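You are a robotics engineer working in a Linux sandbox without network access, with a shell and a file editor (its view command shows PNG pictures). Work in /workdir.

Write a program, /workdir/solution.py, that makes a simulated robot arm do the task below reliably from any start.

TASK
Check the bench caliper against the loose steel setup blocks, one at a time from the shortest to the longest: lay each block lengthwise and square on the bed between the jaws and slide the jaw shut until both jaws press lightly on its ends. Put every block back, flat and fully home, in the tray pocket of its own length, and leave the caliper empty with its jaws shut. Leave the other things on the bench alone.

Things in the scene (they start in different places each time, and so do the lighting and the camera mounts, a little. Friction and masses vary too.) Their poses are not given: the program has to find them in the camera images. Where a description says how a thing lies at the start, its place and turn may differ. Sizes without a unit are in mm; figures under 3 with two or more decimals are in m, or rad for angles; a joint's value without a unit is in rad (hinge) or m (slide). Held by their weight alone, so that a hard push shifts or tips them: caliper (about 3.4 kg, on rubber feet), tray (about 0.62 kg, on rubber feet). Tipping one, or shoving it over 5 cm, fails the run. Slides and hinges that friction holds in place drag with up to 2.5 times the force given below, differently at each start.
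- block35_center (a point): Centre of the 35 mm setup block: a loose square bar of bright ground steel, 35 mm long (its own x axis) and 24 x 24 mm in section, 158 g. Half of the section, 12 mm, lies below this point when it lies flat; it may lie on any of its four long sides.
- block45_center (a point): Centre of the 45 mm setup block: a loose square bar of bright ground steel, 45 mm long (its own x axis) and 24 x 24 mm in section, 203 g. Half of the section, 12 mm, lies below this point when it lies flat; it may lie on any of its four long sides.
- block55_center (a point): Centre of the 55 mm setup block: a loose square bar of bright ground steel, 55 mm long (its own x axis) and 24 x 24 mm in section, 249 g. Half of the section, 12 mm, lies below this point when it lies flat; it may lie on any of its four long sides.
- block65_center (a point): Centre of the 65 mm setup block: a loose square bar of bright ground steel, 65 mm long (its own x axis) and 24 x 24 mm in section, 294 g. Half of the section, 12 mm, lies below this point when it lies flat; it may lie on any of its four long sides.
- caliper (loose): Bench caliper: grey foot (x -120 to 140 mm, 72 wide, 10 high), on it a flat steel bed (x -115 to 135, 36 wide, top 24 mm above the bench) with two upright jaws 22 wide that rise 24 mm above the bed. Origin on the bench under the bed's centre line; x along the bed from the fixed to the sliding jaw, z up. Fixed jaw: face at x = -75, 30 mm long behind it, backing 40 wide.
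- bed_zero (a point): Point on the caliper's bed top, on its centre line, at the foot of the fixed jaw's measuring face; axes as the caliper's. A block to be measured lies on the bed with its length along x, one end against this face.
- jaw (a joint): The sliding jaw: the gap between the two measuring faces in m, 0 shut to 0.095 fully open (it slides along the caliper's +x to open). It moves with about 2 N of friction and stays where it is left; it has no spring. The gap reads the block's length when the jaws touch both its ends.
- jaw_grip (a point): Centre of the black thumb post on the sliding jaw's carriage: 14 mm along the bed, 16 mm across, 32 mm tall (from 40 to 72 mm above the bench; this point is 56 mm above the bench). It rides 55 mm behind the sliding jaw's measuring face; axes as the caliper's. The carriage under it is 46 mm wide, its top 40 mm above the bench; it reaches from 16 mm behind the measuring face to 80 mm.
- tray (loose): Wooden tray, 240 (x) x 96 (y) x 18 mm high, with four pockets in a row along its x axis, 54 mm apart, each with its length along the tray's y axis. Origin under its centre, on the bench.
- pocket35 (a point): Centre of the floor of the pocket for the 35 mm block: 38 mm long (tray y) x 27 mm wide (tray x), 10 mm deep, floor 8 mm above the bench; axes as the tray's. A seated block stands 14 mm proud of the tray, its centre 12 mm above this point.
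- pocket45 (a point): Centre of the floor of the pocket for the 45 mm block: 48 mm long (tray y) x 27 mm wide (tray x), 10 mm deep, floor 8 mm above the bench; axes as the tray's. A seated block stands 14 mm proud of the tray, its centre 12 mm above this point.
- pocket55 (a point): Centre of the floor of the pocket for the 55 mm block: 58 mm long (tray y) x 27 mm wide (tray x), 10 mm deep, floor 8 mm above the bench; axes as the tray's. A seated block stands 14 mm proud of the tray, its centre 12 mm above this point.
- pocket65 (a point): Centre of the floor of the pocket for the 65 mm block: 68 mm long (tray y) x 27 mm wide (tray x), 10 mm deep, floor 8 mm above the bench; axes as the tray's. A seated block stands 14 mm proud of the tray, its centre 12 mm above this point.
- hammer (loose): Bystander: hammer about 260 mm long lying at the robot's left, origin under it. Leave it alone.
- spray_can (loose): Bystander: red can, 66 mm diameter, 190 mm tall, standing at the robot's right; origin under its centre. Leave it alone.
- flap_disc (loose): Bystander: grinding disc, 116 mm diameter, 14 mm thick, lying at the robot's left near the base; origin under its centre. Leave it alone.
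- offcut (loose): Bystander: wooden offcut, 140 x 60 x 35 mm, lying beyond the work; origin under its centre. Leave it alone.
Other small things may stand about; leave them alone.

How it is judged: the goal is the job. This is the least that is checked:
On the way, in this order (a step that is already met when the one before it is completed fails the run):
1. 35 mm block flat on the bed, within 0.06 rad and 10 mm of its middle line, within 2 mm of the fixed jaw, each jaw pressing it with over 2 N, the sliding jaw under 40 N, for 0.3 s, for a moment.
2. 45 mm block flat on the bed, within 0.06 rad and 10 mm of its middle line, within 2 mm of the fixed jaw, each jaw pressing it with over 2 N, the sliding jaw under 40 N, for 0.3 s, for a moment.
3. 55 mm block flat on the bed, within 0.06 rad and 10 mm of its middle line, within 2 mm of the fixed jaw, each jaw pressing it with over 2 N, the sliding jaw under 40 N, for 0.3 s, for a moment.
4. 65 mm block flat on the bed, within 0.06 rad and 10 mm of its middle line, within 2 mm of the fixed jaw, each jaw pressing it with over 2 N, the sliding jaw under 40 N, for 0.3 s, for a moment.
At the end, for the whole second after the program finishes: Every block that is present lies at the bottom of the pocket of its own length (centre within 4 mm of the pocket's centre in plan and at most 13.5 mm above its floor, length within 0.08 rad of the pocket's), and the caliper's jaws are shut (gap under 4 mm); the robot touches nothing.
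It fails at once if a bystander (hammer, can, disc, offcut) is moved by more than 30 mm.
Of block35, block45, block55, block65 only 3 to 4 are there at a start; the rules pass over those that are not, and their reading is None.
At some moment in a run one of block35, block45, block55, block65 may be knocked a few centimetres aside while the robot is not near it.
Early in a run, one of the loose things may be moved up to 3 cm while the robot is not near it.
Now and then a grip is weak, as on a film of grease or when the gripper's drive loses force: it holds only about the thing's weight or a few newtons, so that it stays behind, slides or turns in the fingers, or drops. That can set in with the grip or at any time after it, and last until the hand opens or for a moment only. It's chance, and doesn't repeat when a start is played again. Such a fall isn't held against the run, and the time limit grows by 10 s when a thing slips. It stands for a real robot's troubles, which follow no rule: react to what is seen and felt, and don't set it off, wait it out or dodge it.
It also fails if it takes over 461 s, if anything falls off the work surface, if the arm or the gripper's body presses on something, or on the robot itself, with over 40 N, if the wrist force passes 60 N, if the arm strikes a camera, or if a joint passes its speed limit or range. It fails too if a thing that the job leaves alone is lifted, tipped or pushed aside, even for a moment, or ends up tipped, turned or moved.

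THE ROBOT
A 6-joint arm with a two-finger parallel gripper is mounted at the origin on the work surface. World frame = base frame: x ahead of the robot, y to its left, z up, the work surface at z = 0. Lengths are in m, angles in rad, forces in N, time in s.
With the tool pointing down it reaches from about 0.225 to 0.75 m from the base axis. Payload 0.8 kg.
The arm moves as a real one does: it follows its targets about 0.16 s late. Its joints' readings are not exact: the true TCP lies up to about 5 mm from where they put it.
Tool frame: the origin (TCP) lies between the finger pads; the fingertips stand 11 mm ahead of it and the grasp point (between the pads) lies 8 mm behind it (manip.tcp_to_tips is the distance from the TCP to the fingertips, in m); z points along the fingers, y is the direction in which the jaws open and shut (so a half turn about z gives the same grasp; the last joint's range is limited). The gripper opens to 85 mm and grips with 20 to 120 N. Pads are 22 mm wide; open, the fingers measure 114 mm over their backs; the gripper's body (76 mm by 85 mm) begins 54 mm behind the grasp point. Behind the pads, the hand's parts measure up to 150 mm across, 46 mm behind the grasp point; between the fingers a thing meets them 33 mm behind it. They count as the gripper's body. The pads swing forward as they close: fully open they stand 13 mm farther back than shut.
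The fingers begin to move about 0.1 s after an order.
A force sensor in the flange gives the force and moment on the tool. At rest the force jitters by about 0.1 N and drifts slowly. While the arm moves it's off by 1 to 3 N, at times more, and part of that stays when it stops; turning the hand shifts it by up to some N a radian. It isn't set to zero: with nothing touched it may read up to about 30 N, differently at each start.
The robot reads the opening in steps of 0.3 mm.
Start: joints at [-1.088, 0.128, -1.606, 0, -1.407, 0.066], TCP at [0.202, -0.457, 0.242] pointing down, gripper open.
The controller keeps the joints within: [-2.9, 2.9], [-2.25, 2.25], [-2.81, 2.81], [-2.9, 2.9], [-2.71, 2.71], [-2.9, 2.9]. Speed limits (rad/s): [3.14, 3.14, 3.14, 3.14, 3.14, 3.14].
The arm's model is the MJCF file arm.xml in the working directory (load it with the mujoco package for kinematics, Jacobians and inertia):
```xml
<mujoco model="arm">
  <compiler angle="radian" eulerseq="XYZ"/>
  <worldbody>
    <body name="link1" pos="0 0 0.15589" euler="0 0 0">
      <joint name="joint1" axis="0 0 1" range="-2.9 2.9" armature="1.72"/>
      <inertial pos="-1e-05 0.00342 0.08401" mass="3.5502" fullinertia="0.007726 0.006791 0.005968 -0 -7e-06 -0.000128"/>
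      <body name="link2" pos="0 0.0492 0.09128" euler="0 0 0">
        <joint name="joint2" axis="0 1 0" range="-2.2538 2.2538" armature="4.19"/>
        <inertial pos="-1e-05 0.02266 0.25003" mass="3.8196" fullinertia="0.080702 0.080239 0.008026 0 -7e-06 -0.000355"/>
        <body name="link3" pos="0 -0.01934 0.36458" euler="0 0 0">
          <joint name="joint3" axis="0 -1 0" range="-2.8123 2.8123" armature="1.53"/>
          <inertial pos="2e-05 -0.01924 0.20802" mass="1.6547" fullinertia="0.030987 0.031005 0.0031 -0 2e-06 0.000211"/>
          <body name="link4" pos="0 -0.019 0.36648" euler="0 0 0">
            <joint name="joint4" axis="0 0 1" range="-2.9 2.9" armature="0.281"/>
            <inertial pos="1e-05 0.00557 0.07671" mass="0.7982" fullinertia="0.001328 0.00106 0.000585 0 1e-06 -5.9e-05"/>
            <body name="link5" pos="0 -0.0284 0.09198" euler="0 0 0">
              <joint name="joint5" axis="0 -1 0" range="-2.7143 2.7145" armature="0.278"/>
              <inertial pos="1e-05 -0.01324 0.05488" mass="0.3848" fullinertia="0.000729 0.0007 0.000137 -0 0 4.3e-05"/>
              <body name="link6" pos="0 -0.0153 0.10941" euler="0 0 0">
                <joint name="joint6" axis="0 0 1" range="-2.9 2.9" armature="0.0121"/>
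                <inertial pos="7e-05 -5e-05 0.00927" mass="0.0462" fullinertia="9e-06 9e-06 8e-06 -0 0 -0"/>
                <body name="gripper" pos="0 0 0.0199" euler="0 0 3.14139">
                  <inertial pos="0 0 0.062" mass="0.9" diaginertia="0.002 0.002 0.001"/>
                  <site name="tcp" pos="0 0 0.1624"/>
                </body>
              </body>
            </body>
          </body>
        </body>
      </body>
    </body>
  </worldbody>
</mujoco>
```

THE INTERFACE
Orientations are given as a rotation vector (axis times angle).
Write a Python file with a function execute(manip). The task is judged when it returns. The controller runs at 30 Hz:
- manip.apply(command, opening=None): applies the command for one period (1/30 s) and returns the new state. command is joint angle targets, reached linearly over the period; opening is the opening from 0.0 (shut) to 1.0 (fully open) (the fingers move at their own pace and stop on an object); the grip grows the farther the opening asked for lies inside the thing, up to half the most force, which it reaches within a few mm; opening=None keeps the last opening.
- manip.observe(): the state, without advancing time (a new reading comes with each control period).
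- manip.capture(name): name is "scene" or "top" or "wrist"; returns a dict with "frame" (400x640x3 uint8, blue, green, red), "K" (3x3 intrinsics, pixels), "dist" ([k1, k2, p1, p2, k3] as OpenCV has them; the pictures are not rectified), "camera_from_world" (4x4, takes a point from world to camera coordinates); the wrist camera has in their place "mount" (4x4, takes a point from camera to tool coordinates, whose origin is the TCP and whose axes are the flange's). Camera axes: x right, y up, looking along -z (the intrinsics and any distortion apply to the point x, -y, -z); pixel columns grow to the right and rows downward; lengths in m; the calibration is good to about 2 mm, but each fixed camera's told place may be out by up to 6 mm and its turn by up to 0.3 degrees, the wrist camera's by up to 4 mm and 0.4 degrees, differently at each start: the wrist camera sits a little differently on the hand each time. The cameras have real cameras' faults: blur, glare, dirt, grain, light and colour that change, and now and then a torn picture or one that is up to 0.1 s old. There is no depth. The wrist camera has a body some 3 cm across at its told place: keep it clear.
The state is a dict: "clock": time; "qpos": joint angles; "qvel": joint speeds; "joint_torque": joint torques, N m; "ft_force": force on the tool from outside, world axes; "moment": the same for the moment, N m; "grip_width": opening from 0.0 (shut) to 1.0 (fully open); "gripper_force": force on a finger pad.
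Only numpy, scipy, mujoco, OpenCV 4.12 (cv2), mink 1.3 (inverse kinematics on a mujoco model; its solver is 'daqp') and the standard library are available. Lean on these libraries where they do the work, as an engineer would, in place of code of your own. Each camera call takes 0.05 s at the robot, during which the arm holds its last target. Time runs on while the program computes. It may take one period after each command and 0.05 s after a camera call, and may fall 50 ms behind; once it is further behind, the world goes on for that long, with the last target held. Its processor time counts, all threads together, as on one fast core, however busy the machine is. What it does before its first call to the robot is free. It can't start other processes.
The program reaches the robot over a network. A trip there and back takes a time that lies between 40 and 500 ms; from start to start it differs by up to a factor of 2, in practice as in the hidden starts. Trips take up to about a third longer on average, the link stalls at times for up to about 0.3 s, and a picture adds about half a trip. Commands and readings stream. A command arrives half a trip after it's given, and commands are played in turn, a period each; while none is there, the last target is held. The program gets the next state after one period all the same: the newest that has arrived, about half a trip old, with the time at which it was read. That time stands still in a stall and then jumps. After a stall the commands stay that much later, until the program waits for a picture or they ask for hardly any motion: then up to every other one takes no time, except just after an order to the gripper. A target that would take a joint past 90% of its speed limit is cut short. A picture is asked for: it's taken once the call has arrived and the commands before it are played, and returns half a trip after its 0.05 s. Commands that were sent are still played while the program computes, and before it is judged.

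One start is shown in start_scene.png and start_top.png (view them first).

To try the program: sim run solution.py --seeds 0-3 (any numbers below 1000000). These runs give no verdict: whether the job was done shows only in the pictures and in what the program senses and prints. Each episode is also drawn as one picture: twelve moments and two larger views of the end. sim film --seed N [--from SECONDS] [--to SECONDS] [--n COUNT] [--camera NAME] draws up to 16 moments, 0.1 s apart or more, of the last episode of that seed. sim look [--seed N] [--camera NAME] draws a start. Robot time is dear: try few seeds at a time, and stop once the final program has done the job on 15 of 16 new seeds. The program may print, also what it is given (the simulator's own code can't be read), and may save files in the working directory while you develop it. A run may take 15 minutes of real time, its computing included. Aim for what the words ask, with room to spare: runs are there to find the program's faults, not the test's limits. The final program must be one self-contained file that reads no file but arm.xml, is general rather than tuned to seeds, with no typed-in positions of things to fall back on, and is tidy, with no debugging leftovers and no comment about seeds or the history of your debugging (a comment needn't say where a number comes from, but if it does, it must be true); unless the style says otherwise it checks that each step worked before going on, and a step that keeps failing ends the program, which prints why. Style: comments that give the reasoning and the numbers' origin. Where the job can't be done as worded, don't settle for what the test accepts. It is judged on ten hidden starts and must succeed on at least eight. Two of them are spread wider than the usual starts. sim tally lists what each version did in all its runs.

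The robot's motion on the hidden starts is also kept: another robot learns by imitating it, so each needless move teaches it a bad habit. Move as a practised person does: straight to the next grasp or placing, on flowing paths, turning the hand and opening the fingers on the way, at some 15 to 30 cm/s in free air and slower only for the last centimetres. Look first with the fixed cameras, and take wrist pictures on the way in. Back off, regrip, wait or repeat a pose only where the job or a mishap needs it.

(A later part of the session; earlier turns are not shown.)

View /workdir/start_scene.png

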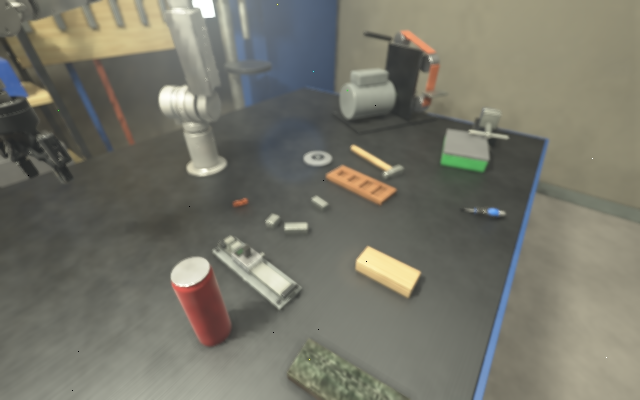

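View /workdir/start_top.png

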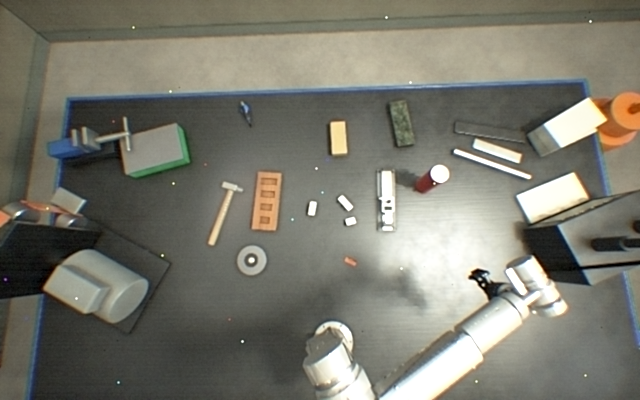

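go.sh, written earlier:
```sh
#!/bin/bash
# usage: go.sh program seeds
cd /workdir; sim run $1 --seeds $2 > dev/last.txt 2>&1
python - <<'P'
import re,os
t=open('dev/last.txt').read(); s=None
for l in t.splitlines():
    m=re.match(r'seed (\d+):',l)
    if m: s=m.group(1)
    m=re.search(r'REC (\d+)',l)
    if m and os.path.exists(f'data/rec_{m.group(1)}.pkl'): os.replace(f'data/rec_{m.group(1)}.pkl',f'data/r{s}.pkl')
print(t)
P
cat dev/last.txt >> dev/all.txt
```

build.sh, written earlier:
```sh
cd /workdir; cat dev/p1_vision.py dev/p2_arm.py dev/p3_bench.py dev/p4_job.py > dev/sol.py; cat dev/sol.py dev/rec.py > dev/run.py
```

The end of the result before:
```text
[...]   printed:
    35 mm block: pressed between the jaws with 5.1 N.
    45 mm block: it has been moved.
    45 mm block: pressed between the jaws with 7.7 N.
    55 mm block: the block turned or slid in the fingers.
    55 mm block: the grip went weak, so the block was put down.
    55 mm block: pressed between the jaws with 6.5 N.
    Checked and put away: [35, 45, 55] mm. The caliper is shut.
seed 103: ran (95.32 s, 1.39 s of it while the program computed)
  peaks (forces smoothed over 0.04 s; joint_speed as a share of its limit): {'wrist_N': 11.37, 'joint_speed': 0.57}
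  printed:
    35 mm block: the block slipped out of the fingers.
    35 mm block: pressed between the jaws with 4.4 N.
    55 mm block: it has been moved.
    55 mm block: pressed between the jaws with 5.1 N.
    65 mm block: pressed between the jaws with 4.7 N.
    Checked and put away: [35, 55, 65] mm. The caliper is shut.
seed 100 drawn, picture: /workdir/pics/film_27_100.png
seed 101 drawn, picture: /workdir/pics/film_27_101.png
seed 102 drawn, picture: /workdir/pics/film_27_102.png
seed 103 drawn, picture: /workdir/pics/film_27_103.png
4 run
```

```bash
cd /workdir && cat > dev/ends.py <<'P'
import sys,glob,cv2,numpy as np,os
rows=[]
for s in sys.argv[1:]:
    f=max(glob.glob(f'pics/film_*_{s}.png'),key=os.path.getmtime); im=cv2.imread(f)
    left=np.vstack([im[:225,:300],im[450:675,900:]])
    rows.append(np.hstack([left,im[675:]]))
cv2.imwrite('m.png',np.vstack(rows))
P
python dev/ends.py 100 101 102 103; sim tally | tail -3
```

View /workdir/m.png

```text
version 10, dev/run.py: 3 runs, on seeds 9,11-12; peak wrist force 14 N, highest fall 0 mm, largest shift of a thing to be left alone 0 mm
version 11, dev/run.py: 2 runs, on seeds 20-21; peak wrist force 14 N, highest fall 0 mm, largest shift of a thing to be left alone 0 mm
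version 12, solution.py as it stands: 4 runs, on seeds 100-103; peak wrist force 18 N, highest fall 0 mm, largest shift of a thing to be left alone 0 mm
```

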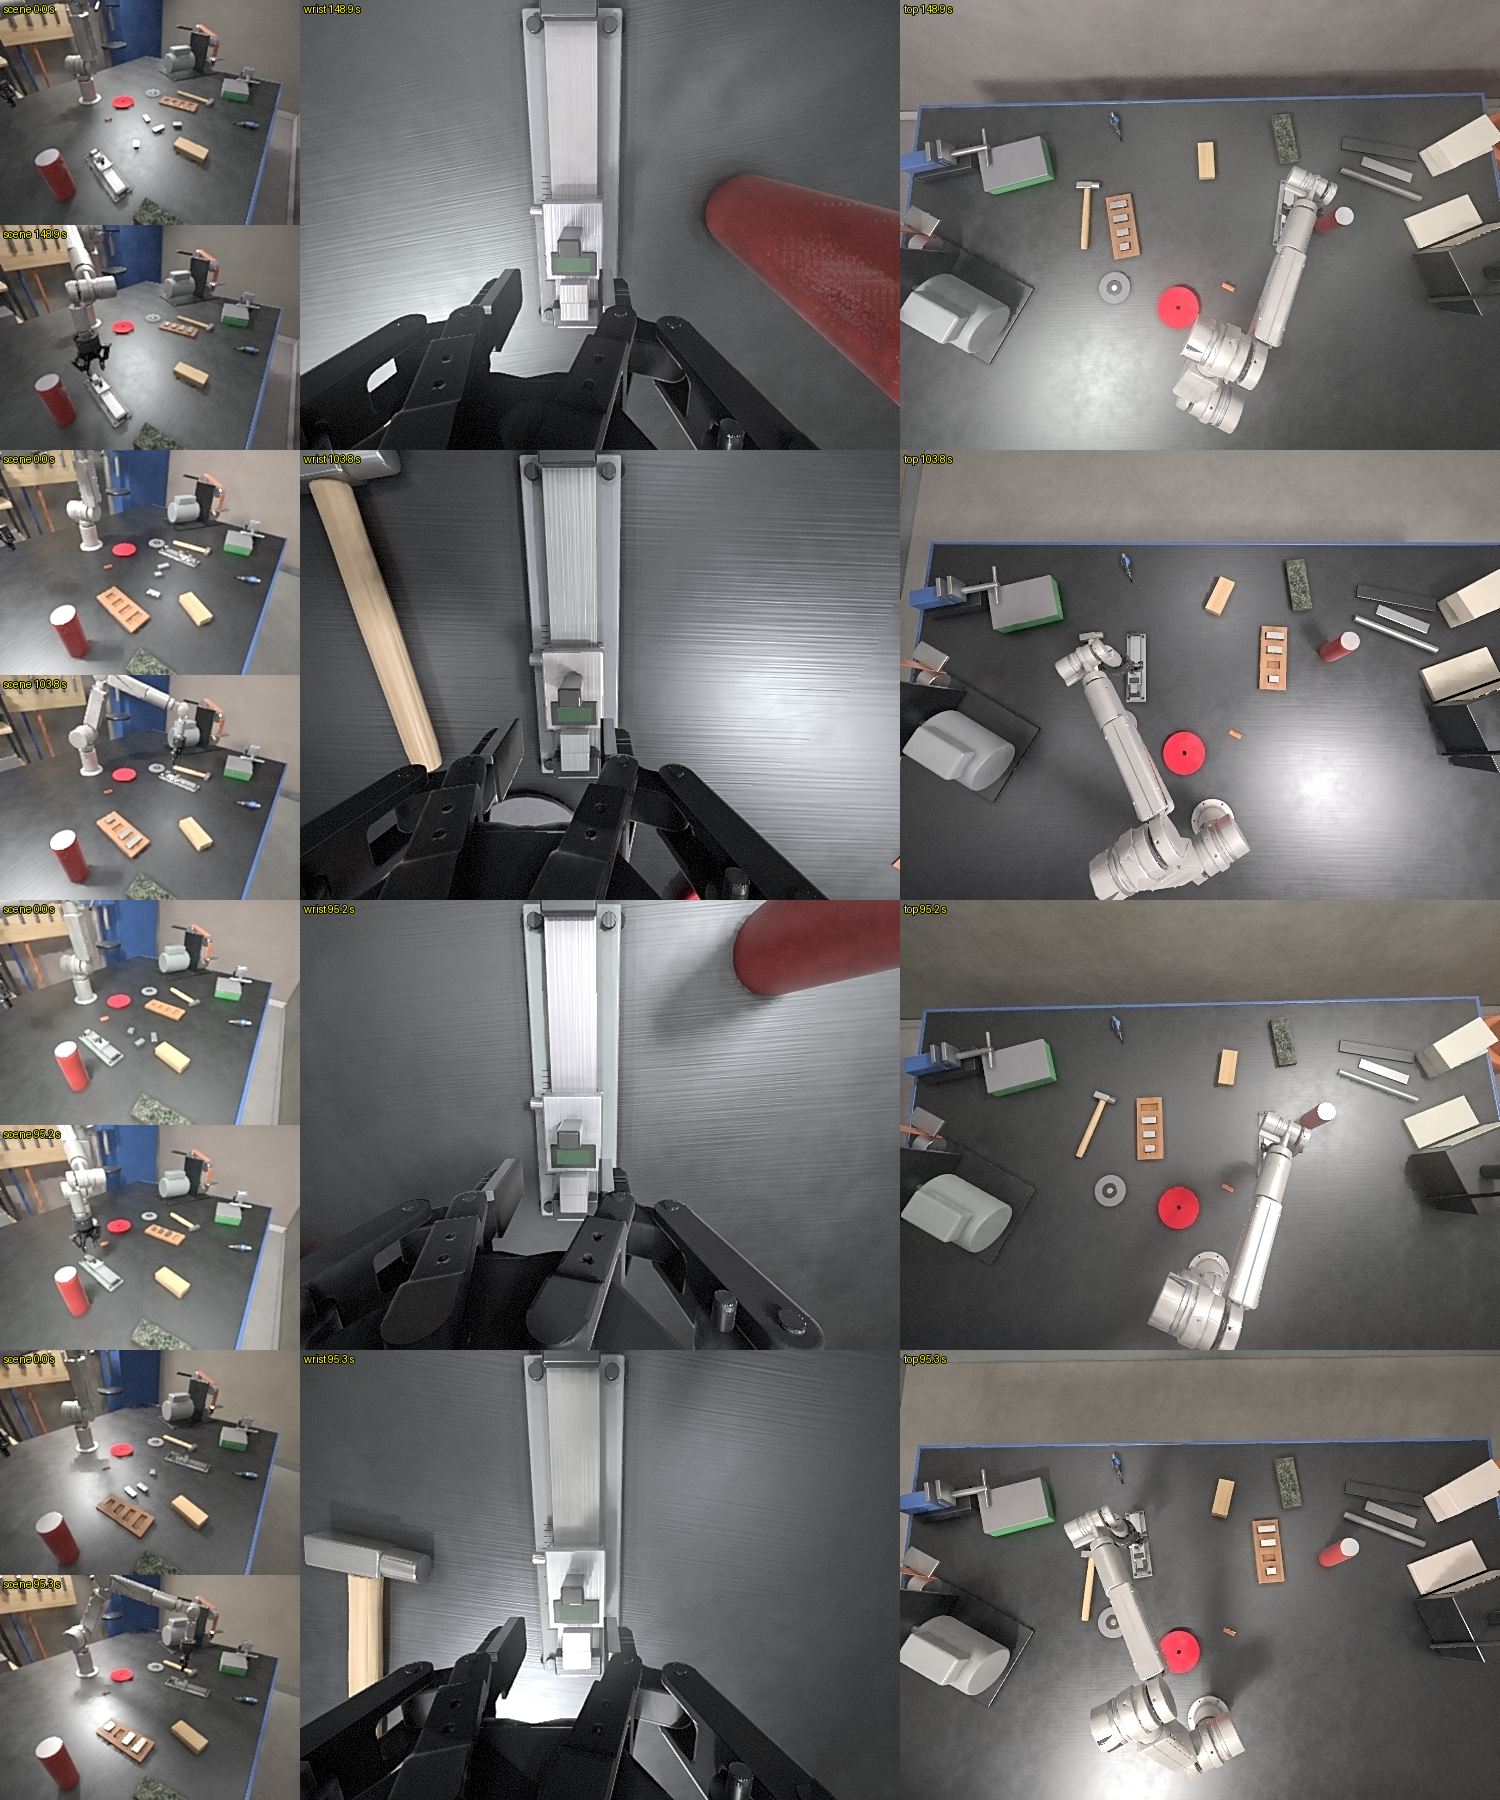

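```bash
cd /workdir && sim film --seed 100 --from 126 --to 141 --n 16 --camera wrist; sim film --seed 101 --from 22 --to 45 --n 16 --camera wrist; ls -t pics | head -3
```

```text
picture: /workdir/pics/part_0_100.png
picture: /workdir/pics/part_1_101.png
part_1_101.png
part_0_100.png
film_27_103.png
```

View /workdir/pics/part_0_100.png

View /workdir/pics/part_1_101.png

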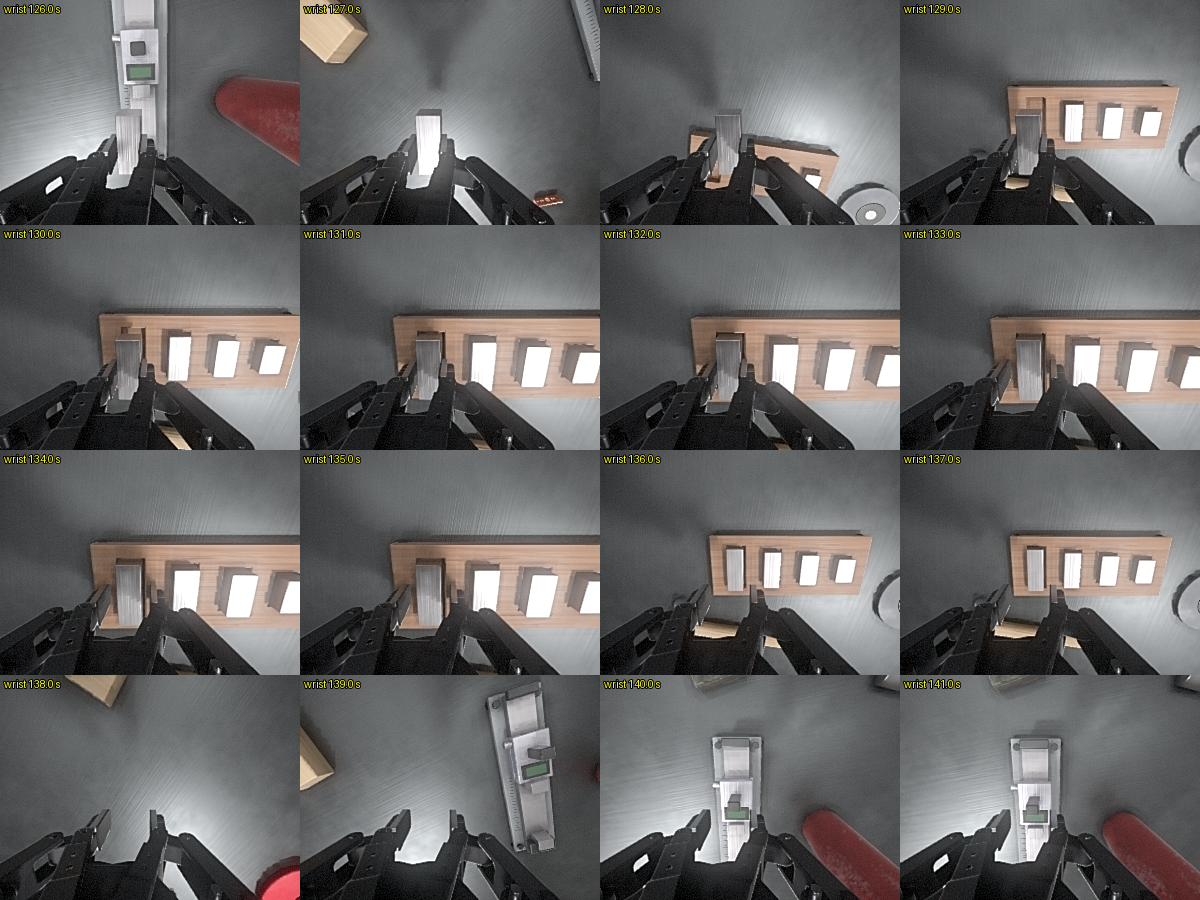

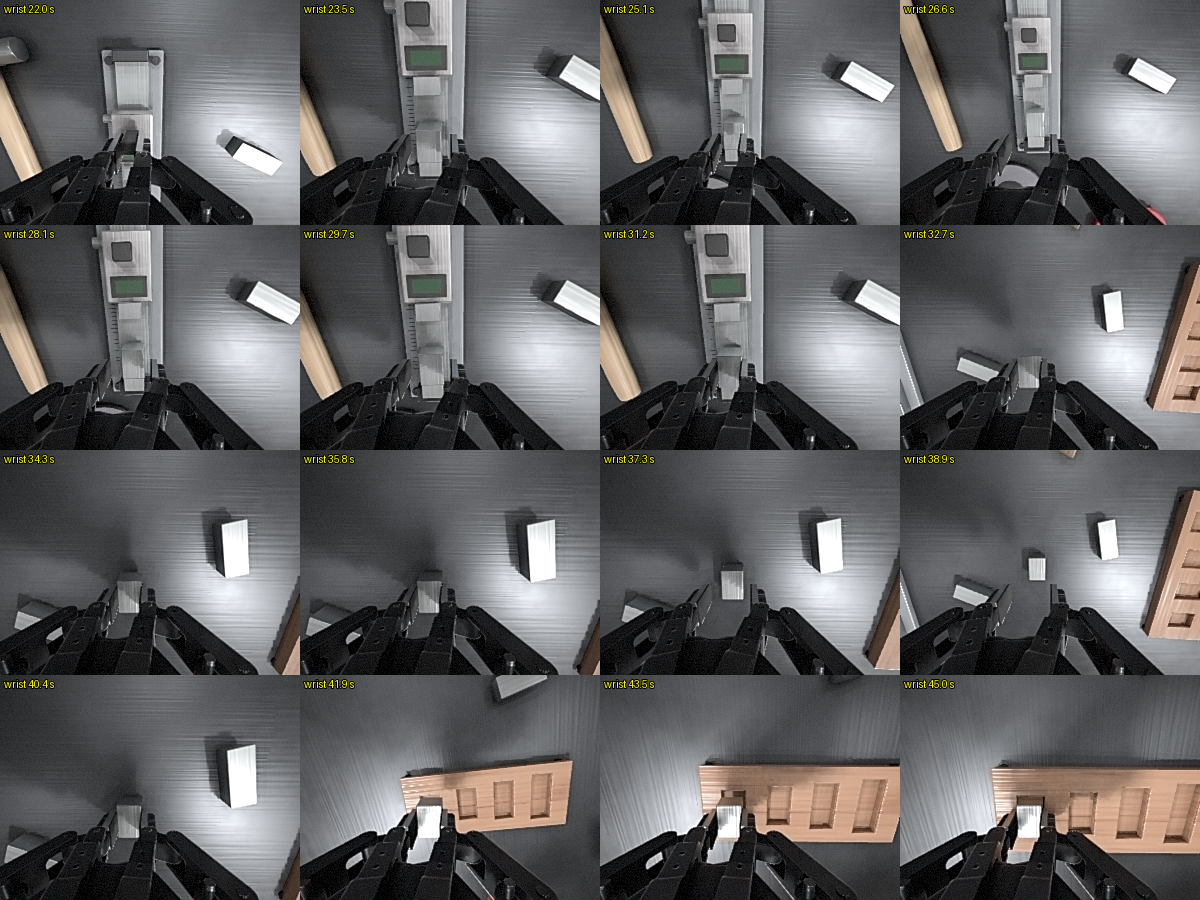

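```bash
cd /workdir && cat dev/inject.py dev/rec.py dev/util.py dev/notes.py dev/zoom.py
```

```text


# dev only: drop blocks on purpose at chosen points of a carry
_carry=Job.carry; _rng=np.random.default_rng(); _n=Counter()
def carry(self,size,goal):
    key=(size,size in self.measured); _n[key]+=1
    if _n[key]>1 or _rng.random()>DROP_P: return _carry(self,size,goal)
    arm=self.arm; real=arm.manip; p0=arm.target.copy(); D=np.hypot(*(goal-p0)[:2])
    d=_rng.choice([_rng.uniform(0,.03),D-_rng.uniform(.01,.1),D-_rng.uniform(0.001,.02),_rng.uniform(0,D)]) if key[1] else D-_rng.uniform(0.001,.07)
    print('INJECT',key,round(d,3),round(D,3)); st={'k':0}
    class P:
        def apply(s,q,op):
            if np.hypot(*(arm.target-p0)[:2])>=d and st['k']<5: st['k']+=1; op=.03/.085
            if st['k']>=5: arm.manip=real
            return real.apply(q,op)
    arm.manip=P(); return _carry(self,size,goal)
Job.carry=carry
DROP_P=.8


_execute=execute
def execute(manip):
    import pickle,traceback,builtins
    np.set_printoptions(precision=4,suppress=True,linewidth=200)
    caps=[];log=[];notes=[]
    class M:
        tcp_to_tips=manip.tcp_to_tips
        def observe(s): return manip.observe()
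        def apply(s,q,opening=None):
            st=manip.apply(q,opening); log.append((np.array(q),opening,st)); return st
        def capture(s,n):
            c=manip.capture(n); caps.append(dict(c,name=n,state=manip.observe(),tick=len(log))); return c
    g=globals(); fm=g['fit_model']
    def fit(view,model,start,*a,**k):
        f=fm(view,model,start,*a,**k)
        notes.append(dict(cap=len(caps)-1,name=model.__name__,start=np.array(start),fit=tuple(np.copy(x) for x in f),item=model(f.p),P=view.P,eye=view.eye,blockers=list(view.blockers)+list(k.get('blockers',()))))
        return f
    g['fit_model']=fit
    g['print']=lambda *a:builtins.print(f"[{manip.observe()['clock']:.1f} #{len(caps)-1}]",*a)
    try: _execute(M())
    except Exception: builtins.print(traceback.format_exc())
    finally:
        k=int(abs(caps[0]['camera_from_world'][0,3])*1e8); builtins.print('REC',k)
        pickle.dump((caps,log,notes),open(f'data/rec_{k}.pkl','wb'))
import numpy as np,cv2,pickle,time
np.set_printoptions(precision=4,suppress=True,linewidth=200)
def draw(S,view,items,scale=2,gam=.6):
    im=(255*(view.image/255)**gam).astype(np.uint8); im=cv2.resize(im,None,fx=scale,fy=scale,interpolation=cv2.INTER_CUBIC)
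    for shape,T in items:
        e=S.outline(shape,T); s=view.sees(e.middle,[(shape,T)])
        for a,b in zip(view.project(e.middle-e.half*.5)[s],view.project(e.middle+e.half*.5)[s]):
            f=lambda p:tuple(int(v) for v in np.rint(((p+.5)*scale-.5)*16))
            cv2.line(im,f(a),f(b),(0,255,0),1,cv2.LINE_AA,4)
    return im
def tile(I,n,path):
    I=list(I)
    while len(I)%n: I.append(I[0]*0)
    cv2.imwrite(path,np.vstack([np.hstack(I[i:i+n]) for i in range(0,len(I),n)]))
import sys
from util import *
caps,log,notes=pickle.load(open(f'data/r{sys.argv[1]}.pkl','rb'))
for i in map(int,sys.argv[2].split(',')):
    k=0
    for n in notes:
        if n['cap']==i and (n['fit'][1]>.45 or k==0) and k<10: k+=1; print(i,n['name'][:6],n['fit'][0],f"sup {n['fit'][1]:.2f} seen {n['fit'][2]:.2f}",n['fit'][3][:3])
# zoom.py seed cap:model[,..]  best fit of the model, zoomed
import sys
from util import *
import p1_vision as S
ims=[]
for a in sys.argv[1].split(','):
    s,i,m=a.split(':'); i=int(i)
    caps,log,notes=pickle.load(open(f'data/r{s}.pkl','rb'))
    n=max((n for n in notes if n['cap']==i and n['name'].startswith(m)),key=lambda n:n['fit'][1])
    v=S.View(caps[i],np.eye(4)); v.image=caps[i]['frame'].astype(np.float32); v.P,v.eye,v.blockers=n['P'],n['eye'],n['blockers'][:1]
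    px=v.project(S.outline(*n['item']).middle); px=px[v.sees(S.outline(*n['item']).middle)]; lo,hi=px.min(0),px.max(0); sc=min(800/(hi[1]-lo[1]+50),480/(hi[0]-lo[0]+30))
    im=cv2.copyMakeBorder(draw(S,v,[n['item']],sc),800,800,800,800,0); c=((lo+hi)/2*sc).astype(int)+800
    im=im[c[1]-400:c[1]+400,c[0]-240:c[0]+240].copy(); cv2.putText(im,a+f" {n['fit'][1]:.2f}",(5,25),0,.8,(0,255,255),2); ims.append(im)
tile(ims,4,'m.png')
```

```bash
cd /workdir && cat > dev/inject3.py <<'P'


# dev only: every measured block stays behind on the bed at the first try
_carry=Job.carry; _n=Counter()
def carry(self,size,goal):
    key=(size,size in self.measured); _n[key]+=1
    if _n[key]>1 or not key[1]: return _carry(self,size,goal)
    arm=self.arm; real=arm.manip; p0=arm.target.copy(); print('INJECT',key, self.bench.blocks[size])
    class P:
        def apply(s,q,op):
            if arm.target[2]-p0[2]<0.035: op=.03/.085
            else: arm.manip=real
            return real.apply(q,op)
    arm.manip=P(); arm.pause(.2); arm.move((raised(arm.target,arm.target[2]+.04),.2)); arm.wait(1.); return _carry(self,size,goal)
Job.carry=carry
_ff=Bench.find_fallen
def ff(self,view,size,near,radius):
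    import pickle,copy
    _n['ff']+=1
    pickle.dump((copy.deepcopy({k:v for k,v in self.__dict__.items() if k not in('proposals','places')}),view.__dict__,size,near,radius),open(f"data/ff_{int(abs(self.offcut[0])*1e4)}_{_n['ff']}.pkl",'wb'))
    return _ff(self,view,size,near,radius)
Bench.find_fallen=ff
P
echo 'cat dev/sol.py dev/inject3.py dev/rec.py > dev/stay.py' >> dev/build.sh; sh dev/build.sh; dev/go.sh dev/stay.py 100-101 | grep -v 'held\|land\|press\|gap' | cut -c1-180
```

```text
seed 100: ran (179.86 s, 3.48 s of it while the program computed)
  peaks (forces smoothed over 0.04 s; joint_speed as a share of its limit): {'wrist_N': 18.44, 'joint_speed': 0.59}
  printed:
    [5.1 #2] survey [ 0.5708 -0.3151  0.     -0.1882 -0.004  -0.0046  0.0158] [ 0.5448  0.3077 -0.      0.1692 -0.0033  0.003 ] [ 0.0014 -0.      0.0014] set() [1.8798 1.7968 1.743
    [27.9 #8] INJECT (35, True) [ 0.5106 -0.3036  0.0355 -0.1807 -0.     -0.      0.035   0.    ]
    [29.7 #8] 35 mm block: the block slipped out of the fingers.
    [31.7 #9] fallen 0.7871880389448697 [ 0.5149 -0.3037  0.0397 -0.2051 -0.2111  0.0419  0.035   0.    ] block_model
    [41.1 #9] 35 mm block: the block lay awkwardly and was moved into the open.
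    [43.3 #10] fallen 0.9885958785631122 [ 0.579  -0.1386  0.0117 -0.2134  0.      0.      0.035   0.    ] block_model
    [52.4 #12] seat [ 0.0002  0.0001 -0.0002 -3.1488]
    [71.1 #16] INJECT (45, True) [ 0.5156 -0.3047  0.0358 -0.1876 -0.     -0.      0.045   0.    ]
    [72.9 #16] 45 mm block: the block slipped out of the fingers.
    [74.8 #17] fallen 0.8003868787227295 [ 0.5162 -0.3058  0.0365 -0.1981  0.      0.      0.045   0.    ] block_model
    [82.4 #18] 45 mm block: met an edge 10 mm above its place.
    [85.6 #18] 45 mm block: met an edge 11 mm above its place.
    [91.5 #19] seat [-0.     -0.0008 -0.0002 -3.1457]
    [109.4 #23] INJECT (55, True) [ 0.5206 -0.3059  0.0361 -0.1832 -0.     -0.      0.055   0.    ]
    [111.2 #23] 55 mm block: the block slipped out of the fingers.
    [113.1 #24] fallen 0.7968474968851064 [ 0.5243 -0.3054  0.0409 -0.2073 -0.1581  0.0792  0.055   0.    ] block_model
    [122.9 #24] 55 mm block: the block lay awkwardly and was moved into the open.
    [125.1 #25] fallen 0.9802629061082337 [ 0.5803 -0.1387  0.0119 -0.2117  0.      0.      0.055   0.    ] block_model
    [134.4 #27] seat [ 0.0001  0.0002 -0.0003 -3.1367]
    [137.2 #28] 65 mm block: it has been moved.
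    [153.7 #32] INJECT (65, True) [ 0.5254 -0.3068  0.0359 -0.1838 -0.      0.      0.065   0.    ]
    [155.4 #32] 65 mm block: the block slipped out of the fingers.
    [157.3 #33] fallen 0.7848259093725256 [ 0.5262 -0.3084  0.0366 -0.1928  0.      0.      0.065   0.    ] block_model
    [167.0 #35] seat [-0.0001  0.0002 -0.0002 -3.133 ]
    [178.2 #38] Checked and put away: [35, 45, 55, 65] mm. The caliper is shut.
    REC 2262808
seed 101: ran (106.29 s, 2.51 s of it while the program computed)
  peaks (forces smoothed over 0.04 s; joint_speed as a share of its limit): {'wrist_N': 14.69, 'joint_speed': 0.63}
  printed:
    [5.2 #2] survey [ 0.5389  0.291   0.      0.0466 -0.0064  0.0062  0.0875] [ 0.5938 -0.2247  0.     -0.0461 -0.0059 -0.014 ] [ 0.0006 -0.0006  0.0024] set() [1.7703 1.7656 1.737
    [22.5 #6] INJECT (35, True) [0.481  0.2913 0.0353 0.0442 0.     0.     0.035  0.    ]
    [24.3 #6] 35 mm block: the block slipped out of the fingers.
    [26.1 #7] fallen 0.8010219195587708 [0.482  0.2913 0.0353 0.0358 0.     0.     0.035  0.    ] block_model
    [32.8 #8] 35 mm block: met an edge 10 mm above its place.
    [37.6 #9] seat [-0.0002  0.0009 -0.0004 -0.0036]
    [54.4 #13] INJECT (55, True) [0.4906 0.2924 0.0344 0.0411 0.     0.     0.055  0.    ]
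    [56.2 #13] 55 mm block: the block slipped out of the fingers.
    [58.0 #14] fallen 0.7922334110992896 [0.4916 0.2919 0.035  0.0405 0.     0.     0.055  0.    ] block_model
    [66.7 #16] seat [-0.0002 -0.0003 -0.0004 -3.1446]
    [83.1 #20] INJECT (65, True) [ 0.4952  0.2922  0.0342  0.046   0.     -0.      0.065   0.    ]
    [84.9 #20] 65 mm block: the block slipped out of the fingers.
    [86.7 #21] fallen 0.7898966874262274 [0.4979 0.2907 0.0352 0.0585 0.     0.     0.065  0.    ] block_model
    [95.4 #23] seat [-0.0001 -0.0003 -0.0005 -0.0074]
    [104.7 #26] Checked and put away: [35, 55, 65] mm. The caliper is shut.
    REC 4451599
seed 100 drawn, picture: /workdir/pics/film_29_100.png
seed 101 drawn, picture: /workdir/pics/film_29_101.png
2 run
```

```bash
cd /workdir && grep -B3 -A4 'met an edge' dev/last.txt | cut -c1-200; python dev/notes.py 100 18,35; python dev/notes.py 101 8; python dev/zoom.py 100:9:block,100:17:block,100:24:block,100:18:held,101:7:block,101:21:block,101:8:held,100:35:block; ls data/ff*
```

View /workdir/m.png

```text
    [74.8 #17] fallen 0.8003868787227295 [ 0.5162 -0.3058  0.0365 -0.1981  0.      0.      0.045   0.    ] block_model
    [80.3 #18] held [-0.0002 -0.0003 -0.0126  0.0013  0.0044  0.     -0.001 ] [ 0.0002 -0.0003 -0.    ] 0.94 
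    [82.4 #18] land [ 10.3 -17.3  13.9] 0.78
    [82.4 #18] 45 mm block: met an edge 10 mm above its place.
    [85.6 #18] land [10.6  8.4  3.9] 0.78
    [85.6 #18] 45 mm block: met an edge 11 mm above its place.
    [90.5 #18] land [  0.9  37.9 -19.3] 0.78
    [91.5 #19] seat [-0.     -0.0008 -0.0002 -3.1457]
    [98.8 #21] held [-0.001   0.0002 -0.0071 -0.0017 -0.0043 -0.     -0.0013] [-0.0007  0.0002 -0.    ] 0.95 
    [100.7 #21] land [-0.1 -8.2 -0.8] 0.57
--
    [26.1 #7] fallen 0.8010219195587708 [0.482  0.2913 0.0353 0.0358 0.     0.     0.035  0.    ] block_model
    [30.9 #8] held [-0.0012  0.0002 -0.0126  0.0009 -0.0042 -0.     -0.0015] [-0.0008  0.0002 -0.    ] 0.98 
    [32.8 #8] land [  10.3  -13.7 -172.4] 0.6
    [32.8 #8] 35 mm block: met an edge 10 mm above its place.
    [36.8 #8] land [ 0.9 14.2 -7.4] 0.6
    [37.6 #9] seat [-0.0002  0.0009 -0.0004 -0.0036]
    [44.5 #11] held [-0.0003  0.0001 -0.0071 -0.0009 -0.0001 -0.     -0.001 ] [ 0.0002  0.0001 -0.    ] 0.79 
    [46.3 #11] land [  0.4  39.7 -21.7] 0.51
18 held_m [-0.0002 -0.0003 -0.0126  0.0013  0.0044  0.     -0.001 ] sup 0.94 seen 0.72 [0.0002 0.0001 0.    ]
18 tray_m [ 0.5429  0.3155 -0.0005  0.1591 -0.009  -0.007 ] sup 0.89 seen 0.56 [0.0001 0.0001 0.0002]
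18 tray_m [ 0.5429  0.3155 -0.0005  0.1591 -0.009  -0.007 ] sup 0.89 seen 0.56 [0.0001 0.0001 0.0002]
35 block_ [ 0.6223  0.3283  0.0196 -1.396   0.     -0.      0.0653 -0.0006] sup 0.95 seen 0.92 [0.0001 0.0006 0.0009]
35 block_ [ 0.6221  0.3297  0.0197 -1.4033  0.     -0.      0.0681 -0.0007] sup 0.95 seen 0.92 [0.0001 0.0006 0.0009]
8 held_m [-0.0012  0.0002 -0.0126  0.0009 -0.0042 -0.     -0.0015] sup 0.98 seen 0.75 [0.0002 0.0001 0.    ]
8 tray_m [ 0.5886 -0.2267 -0.0019 -0.035  -0.0165 -0.0011] sup 0.90 seen 0.71 [0.0001 0.0001 0.0002]
8 tray_m [ 0.5886 -0.2267 -0.0019 -0.0345 -0.0164 -0.0027] sup 0.89 seen 0.68 [0.0001 0.0001 0.0002]
8 tray_m [ 0.5885 -0.2262 -0.0015  3.102   0.0139  0.007 ] sup 0.71 seen 0.66 [0.0001 0.0001 0.0002]
data/ff_7713_6.pkl
data/ff_7849_1.pkl
data/ff_7849_2.pkl
data/ff_7932_3.pkl
data/ff_7932_4.pkl
data/ff_7932_5.pkl
data/ff_8214_2.pkl
data/ff_8214_3.pkl
data/ff_8215_1.pkl
```

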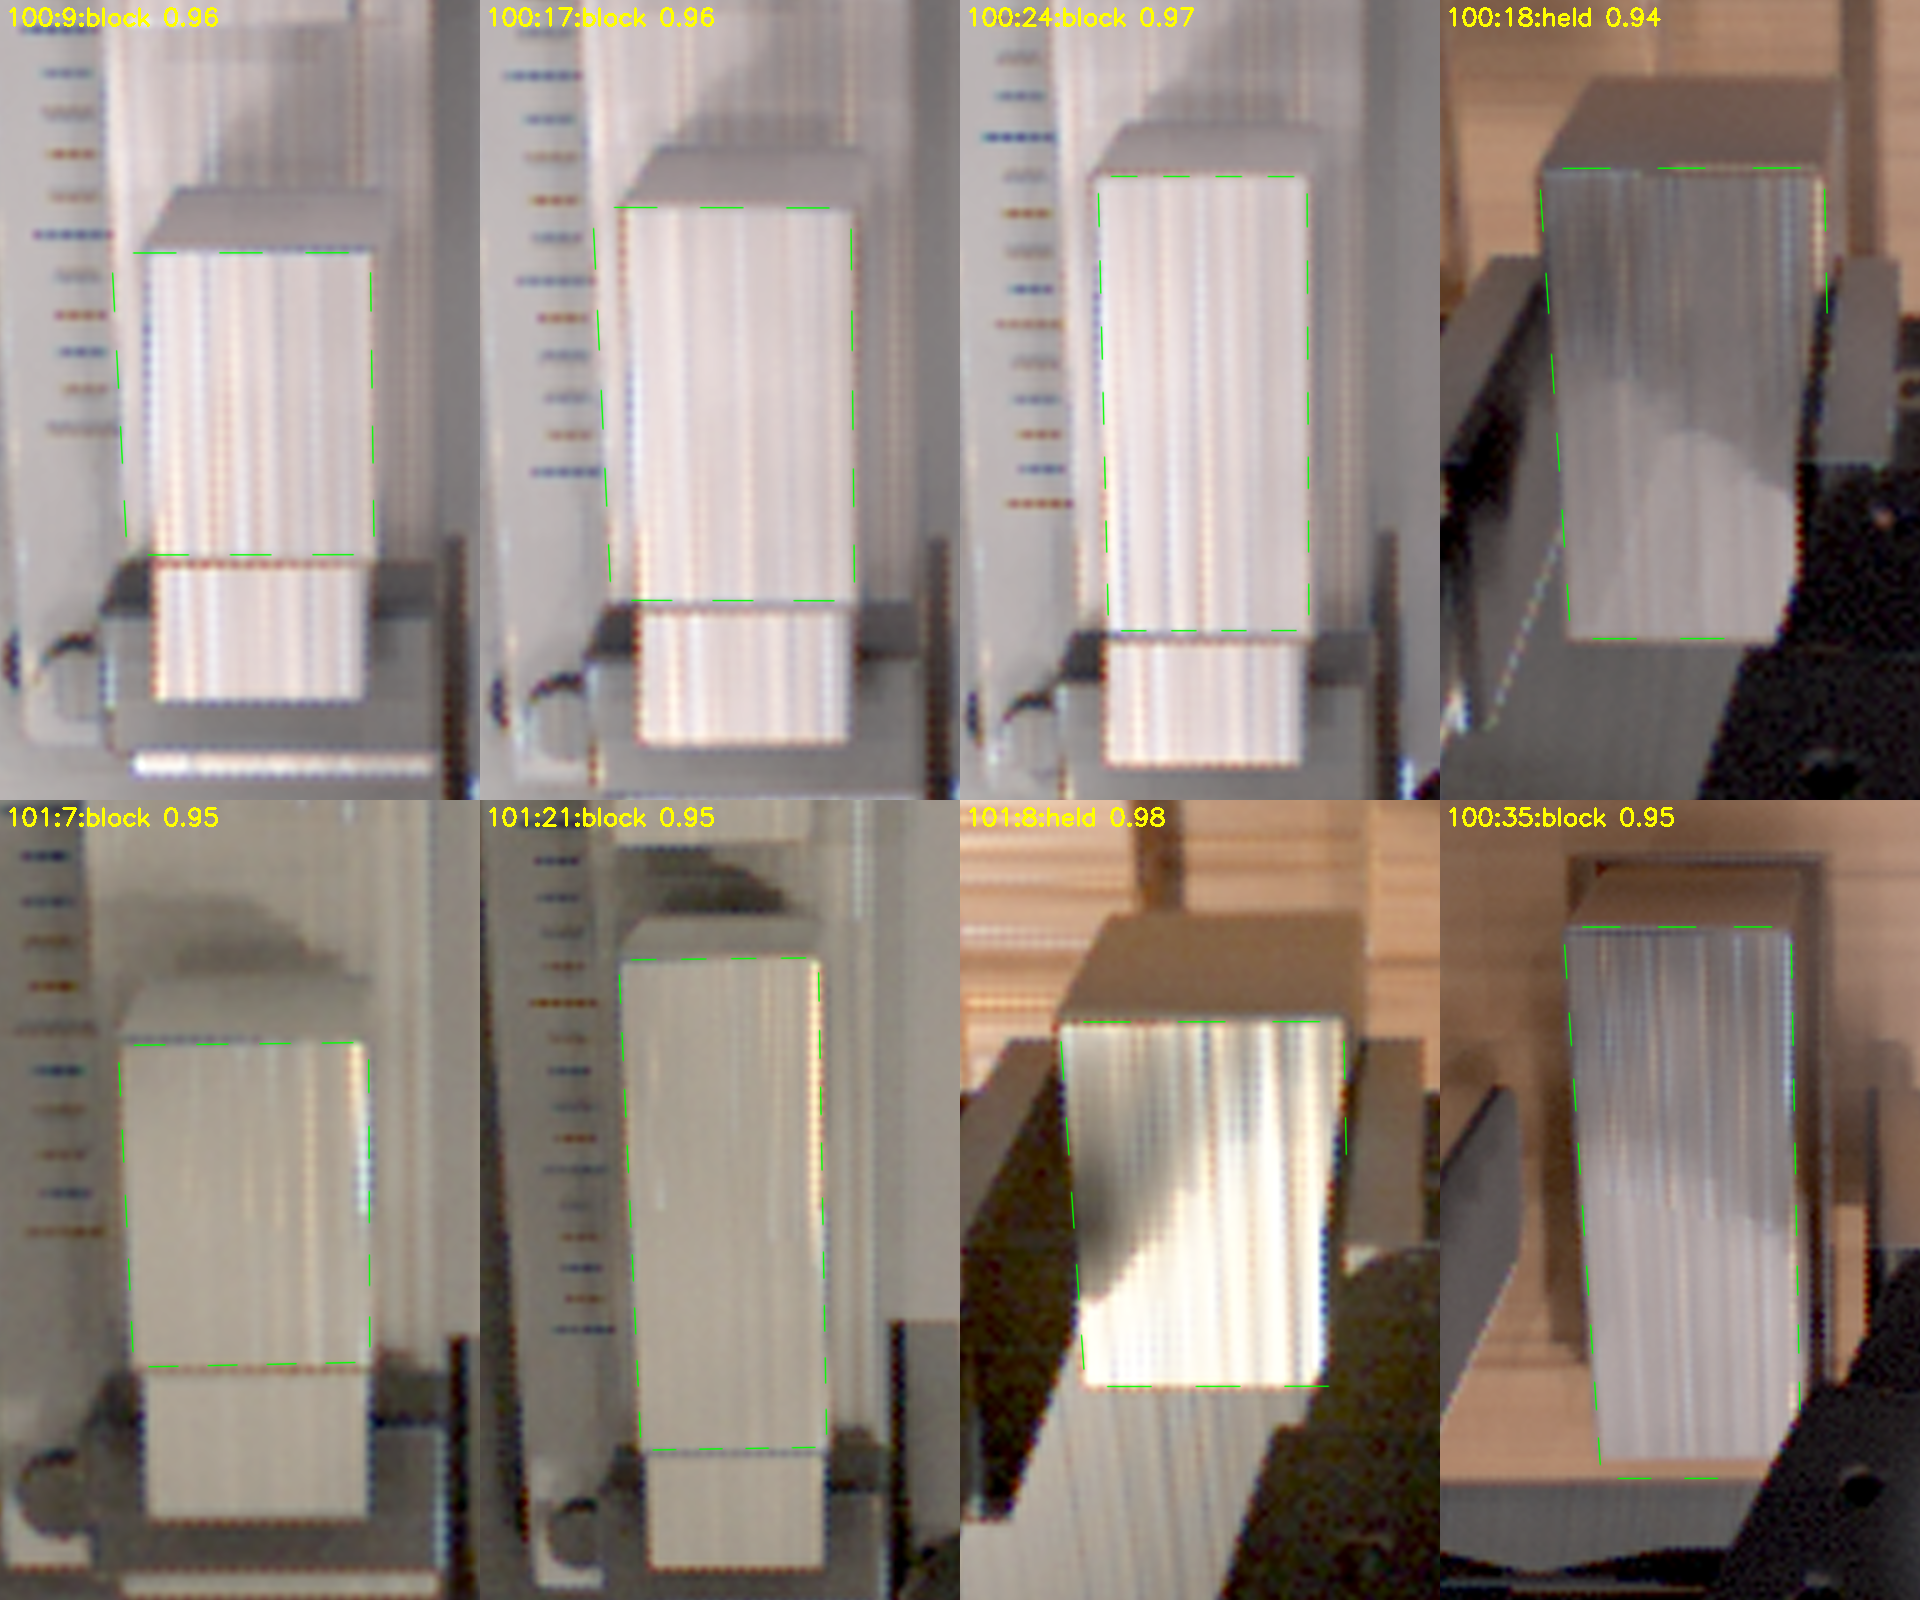

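```bash
cd /workdir && cat > dev/t7.py <<'P'
import sys,glob
from util import *
import sol as S
from sol import *
for f in sorted(glob.glob('data/ff_*')):
    d,v,size,near,radius=pickle.load(open(f,'rb'))
    b=Bench.__new__(Bench); b.__dict__=d; view=View.__new__(View); view.__dict__=v
    p=b.blocks[size].copy(); print(f,size,p[:4],'level',round(b.level,4),'calz',b.caliper[2].round(4),'expect',b.on_caliper(size*MM/2,.036))
    raw=fit_model(view,block_model,p,[0.003,0.003,.001,.1,FIXED,FIXED,.003,.0007]); print('   raw',raw.p,round(raw.support,2),round(b.afloat(raw.p,size),4))
    print('   ff',b.find_fallen(view,size,near,radius),b.blocks[size])
P
python dev/t7.py
cat > dev/t8.py <<'P'
# offset of seated blocks from their pockets, both fitted in one hover picture
import sys,glob
from util import *
from sol import *
R=[]
for f in sorted(glob.glob('data/r[0-9]*.pkl')):
    try: caps,log,notes=pickle.load(open(f,'rb'))
    except Exception: continue
    for i in sorted({n['cap'] for n in notes if n['name']=='tray_model'}):
        ns=[n for n in notes if n['cap']==i and n['name']=='tray_model']; n=max(ns,key=lambda n:n['fit'][1])
        if n['eye'][2]>.3: continue
        v=View(caps[i],np.eye(4)); v.P,v.eye,v.blockers=n['P'],n['eye'],n['blockers'][:2]
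        t=n['fit'][0]
        for s in SIZES:
            c=transform(pose(*t),[POCKET_X[s],0,.02])
            ft=fit_model(v,block_model,level_block(*c,t[3]+np.pi/2,s),[.002,.002,FIXED,.05,FIXED,FIXED,FIXED,.0007])
            if ft.support>.9 and ft.seen>.9 and np.median(v.redness(c[None]+[0,0,.012]))<.25:
                e=transform(np.linalg.inv(pose(*t)),ft.p[:3])-[POCKET_X[s],0,0]; sg=np.sign(transform(np.linalg.inv(pose(*t)),v.eye)[1])
                print(f,i,s,'fwd %.1f side %.1f'%(e[1]*sg*1e3,-e[0]*sg*1e3),'tray z %.1f'%(t[2]*1e3)); R.append([e[1]*sg,-e[0]*sg])
print(np.mean(R,0)*1e3,np.std(R,0)*1e3)
P
python dev/t8.py
```

```text
data/ff_7713_6.pkl 65 [ 0.5254 -0.3068  0.0358 -0.1838] level -0.0002 calz 0.0006 expect [ 0.5259 -0.3069  0.0358]
   raw [ 0.5257 -0.3077  0.0355 -0.191   0.     -0.      0.0646 -0.0014] 0.94 -0.0011
fallen 0.7848259093725256 [ 0.5262 -0.3084  0.0366 -0.1928  0.      0.      0.065   0.    ] block_model
   ff True [ 0.5262 -0.3084  0.0366 -0.1928  0.      0.      0.065   0.    ]
data/ff_7849_1.pkl 35 [ 0.5106 -0.3036  0.0356 -0.1807] level -0.0005 calz 0.0006 expect [ 0.5111 -0.3039  0.0355]
   raw [ 0.5114 -0.3031  0.036  -0.1803 -0.     -0.      0.0315  0.0018] 0.95 -0.0006
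fallen 0.7871880389448697 [ 0.5149 -0.3037  0.0397 -0.2051 -0.2111  0.0419  0.035   0.    ] block_model
   ff True [ 0.5149 -0.3037  0.0397 -0.2051 -0.2111  0.0419  0.035   0.    ]
data/ff_7849_2.pkl 35 [ 0.5819 -0.1387  0.0155 -0.2051] level -0.0003 calz 0.0006 expect [ 0.5111 -0.3039  0.0357]
   raw [ 0.5802 -0.1392  0.0153 -0.2121 -0.     -0.      0.0345 -0.001 ] 0.99 0.0036
fallen 0.9885958785631122 [ 0.579  -0.1386  0.0117 -0.2134  0.      0.      0.035   0.    ] block_model
   ff True [ 0.579  -0.1386  0.0117 -0.2134  0.      0.      0.035   0.    ]
data/ff_7932_3.pkl 45 [ 0.5156 -0.3047  0.0358 -0.1876] level -0.0002 calz 0.0005 expect [ 0.5157 -0.3048  0.0358]
   raw [ 0.5164 -0.3041  0.0361 -0.1929 -0.     -0.      0.0415  0.0016] 0.95 -0.0003
fallen 0.8003868787227295 [ 0.5162 -0.3058  0.0365 -0.1981  0.      0.      0.045   0.    ] block_model
   ff True [ 0.5162 -0.3058  0.0365 -0.1981  0.      0.      0.045   0.    ]
data/ff_7932_4.pkl 55 [ 0.5206 -0.3059  0.036  -0.1832] level -0.0002 calz 0.0005 expect [ 0.5207 -0.306   0.0358]
   raw [ 0.5208 -0.3069  0.0356 -0.1954  0.     -0.      0.0546 -0.0014] 0.96 -0.0009
fallen 0.7968474968851064 [ 0.5243 -0.3054  0.0409 -0.2073 -0.1581  0.0792  0.055   0.    ] block_model
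   ff True [ 0.5243 -0.3054  0.0409 -0.2073 -0.1581  0.0792  0.055   0.    ]
data/ff_7932_5.pkl 55 [ 0.5819 -0.1386  0.0166 -0.2073] level -0.0001 calz 0.0005 expect [ 0.5207 -0.306   0.0359]
   raw [ 0.5817 -0.1394  0.0162 -0.211  -0.     -0.      0.0542 -0.0015] 0.98 0.0043
fallen 0.9802629061082337 [ 0.5803 -0.1387  0.0119 -0.2117  0.      0.      0.055   0.    ] block_model
   ff True [ 0.5803 -0.1387  0.0119 -0.2117  0.      0.      0.055   0.    ]
data/ff_8214_2.pkl 55 [0.4906 0.2924 0.0342 0.0411] level -0.0014 calz -0.001 expect [0.4908 0.2915 0.0346]
   raw [ 0.491   0.2916  0.0341  0.0452  0.      0.      0.0539 -0.0005] 0.95 -0.0009
fallen 0.7922334110992896 [0.4916 0.2919 0.035  0.0405 0.     0.     0.055  0.    ] block_model
   ff True [0.4916 0.2919 0.035  0.0405 0.     0.     0.055  0.    ]
data/ff_8214_3.pkl 65 [0.4952 0.2922 0.0341 0.046 ] level -0.0015 calz -0.0008 expect [0.4956 0.2918 0.0345]
   raw [ 0.4956  0.2918  0.0339  0.0483  0.     -0.      0.0638 -0.0006] 0.95 -0.0013
fallen 0.7898966874262274 [0.4979 0.2907 0.0352 0.0585 0.     0.     0.065  0.    ] block_model
   ff True [0.4979 0.2907 0.0352 0.0585 0.     0.     0.065  0.    ]
data/ff_8215_1.pkl 35 [0.481  0.2913 0.035  0.0442] level -0.0013 calz -0.0007 expect [0.4807 0.2908 0.0347]
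   raw [ 0.481   0.2908  0.0349  0.048   0.      0.      0.0334 -0.0002] 0.96 -0.0004
fallen 0.8010219195587708 [0.482  0.2913 0.0353 0.0358 0.     0.     0.035  0.    ] block_model
   ff True [0.482  0.2913 0.0353 0.0358 0.     0.     0.035  0.    ]
data/r1.pkl 46 35 fwd 0.1 side 0.1 tray z -0.3
data/r1.pkl 46 45 fwd 1.6 side -0.3 tray z -0.3
data/r1.pkl 53 35 fwd 0.5 side 0.2 tray z -0.5
data/r1.pkl 53 45 fwd 2.2 side -0.3 tray z -0.5
data/r1.pkl 60 35 fwd 0.3 side 0.3 tray z -0.6
data/r1.pkl 60 45 fwd 1.8 side -0.2 tray z -0.6
data/r100.pkl 18 35 fwd -0.8 side 0.2 tray z -0.5
data/r100.pkl 26 35 fwd -1.3 side 0.2 tray z -0.5
data/r100.pkl 26 45 fwd -0.2 side 0.4 tray z -0.5
data/r100.pkl 34 35 fwd -1.5 side 0.4 tray z -0.8
data/r100.pkl 34 45 fwd 0.0 side 0.5 tray z -0.8
data/r100.pkl 34 55 fwd -0.1 side 0.6 tray z -0.8
data/r101.pkl 15 35 fwd -1.1 side 1.3 tray z -2.2
data/r101.pkl 22 35 fwd -1.2 side 1.3 tray z -3.2
data/r11.pkl 13 35 fwd 1.1 side 0.4 tray z 0.2
data/r11.pkl 19 35 fwd 1.6 side 0.5 tray z 0.1
data/r11.pkl 19 45 fwd 0.9 side 0.8 tray z 0.1
data/r11.pkl 25 35 fwd 0.9 side 0.6 tray z -0.0
data/r11.pkl 25 45 fwd 0.5 side 0.9 tray z -0.0
data/r11.pkl 25 55 fwd 0.1 side 1.6 tray z -0.0
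data/r12.pkl 22 35 fwd -1.0 side -0.7 tray z -1.8
data/r12.pkl 28 35 fwd -1.4 side -0.7 tray z -2.6
data/r12.pkl 28 45 fwd -1.2 side -0.2 tray z -2.6
data/r2.pkl 15 35 fwd 1.3 side -0.3 tray z 1.8
data/r2.pkl 21 35 fwd 1.2 side 0.2 tray z -1.9
data/r2.pkl 21 45 fwd 0.8 side 0.5 tray z -1.9
data/r20.pkl 20 35 fwd -0.4 side -0.1 tray z -2.1
data/r20.pkl 20 45 fwd -1.1 side -0.4 tray z -2.1
data/r3.pkl 22 35 fwd 1.6 side 0.5 tray z 0.3
data/r3.pkl 28 35 fwd 1.6 side 0.1 tray z -0.6
data/r3.pkl 28 45 fwd -0.2 side -1.0 tray z -0.6
data/r4.pkl 15 35 fwd 1.3 side -0.0 tray z 0.8
data/r4.pkl 21 35 fwd 2.9 side 0.5 tray z 0.1
data/r4.pkl 27 35 fwd 2.7 side 0.6 tray z -0.3
data/r4.pkl 27 45 fwd 2.3 side 1.4 tray z -0.3
data/r5.pkl 22 35 fwd 0.4 side 0.7 tray z -0.4
data/r5.pkl 28 45 fwd -0.3 side -0.0 tray z -1.6
data/r6.pkl 15 35 fwd 3.3 side -0.4 tray z -0.2
data/r6.pkl 22 35 fwd 3.2 side -0.2 tray z -0.5
data/r6.pkl 28 35 fwd 3.0 side 1.1 tray z -2.1
data/r6.pkl 28 45 fwd 1.2 side 0.7 tray z -2.1
data/r7.pkl 13 35 fwd 0.4 side -1.3 tray z 5.8
data/r7.pkl 26 35 fwd -0.4 side -1.1 tray z 1.7
data/r7.pkl 27 35 fwd -0.1 side -1.1 tray z 2.3
data/r7.pkl 35 35 fwd -0.0 side -1.3 tray z 0.8
data/r7.pkl 35 45 fwd -0.1 side 1.3 tray z 0.8
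data/r8.pkl 46 35 fwd 0.6 side 0.0 tray z -2.5
data/r8.pkl 46 45 fwd 0.4 side -0.9 tray z -2.5
data/r9.pkl 20 35 fwd 1.0 side -0.1 tray z 0.4
data/r9.pkl 26 35 fwd 1.3 side -0.4 tray z 0.2
data/r9.pkl 26 45 fwd 0.5 side -0.4 tray z 0.2
[0.5896 0.1305] [1.2462 0.7056]
```

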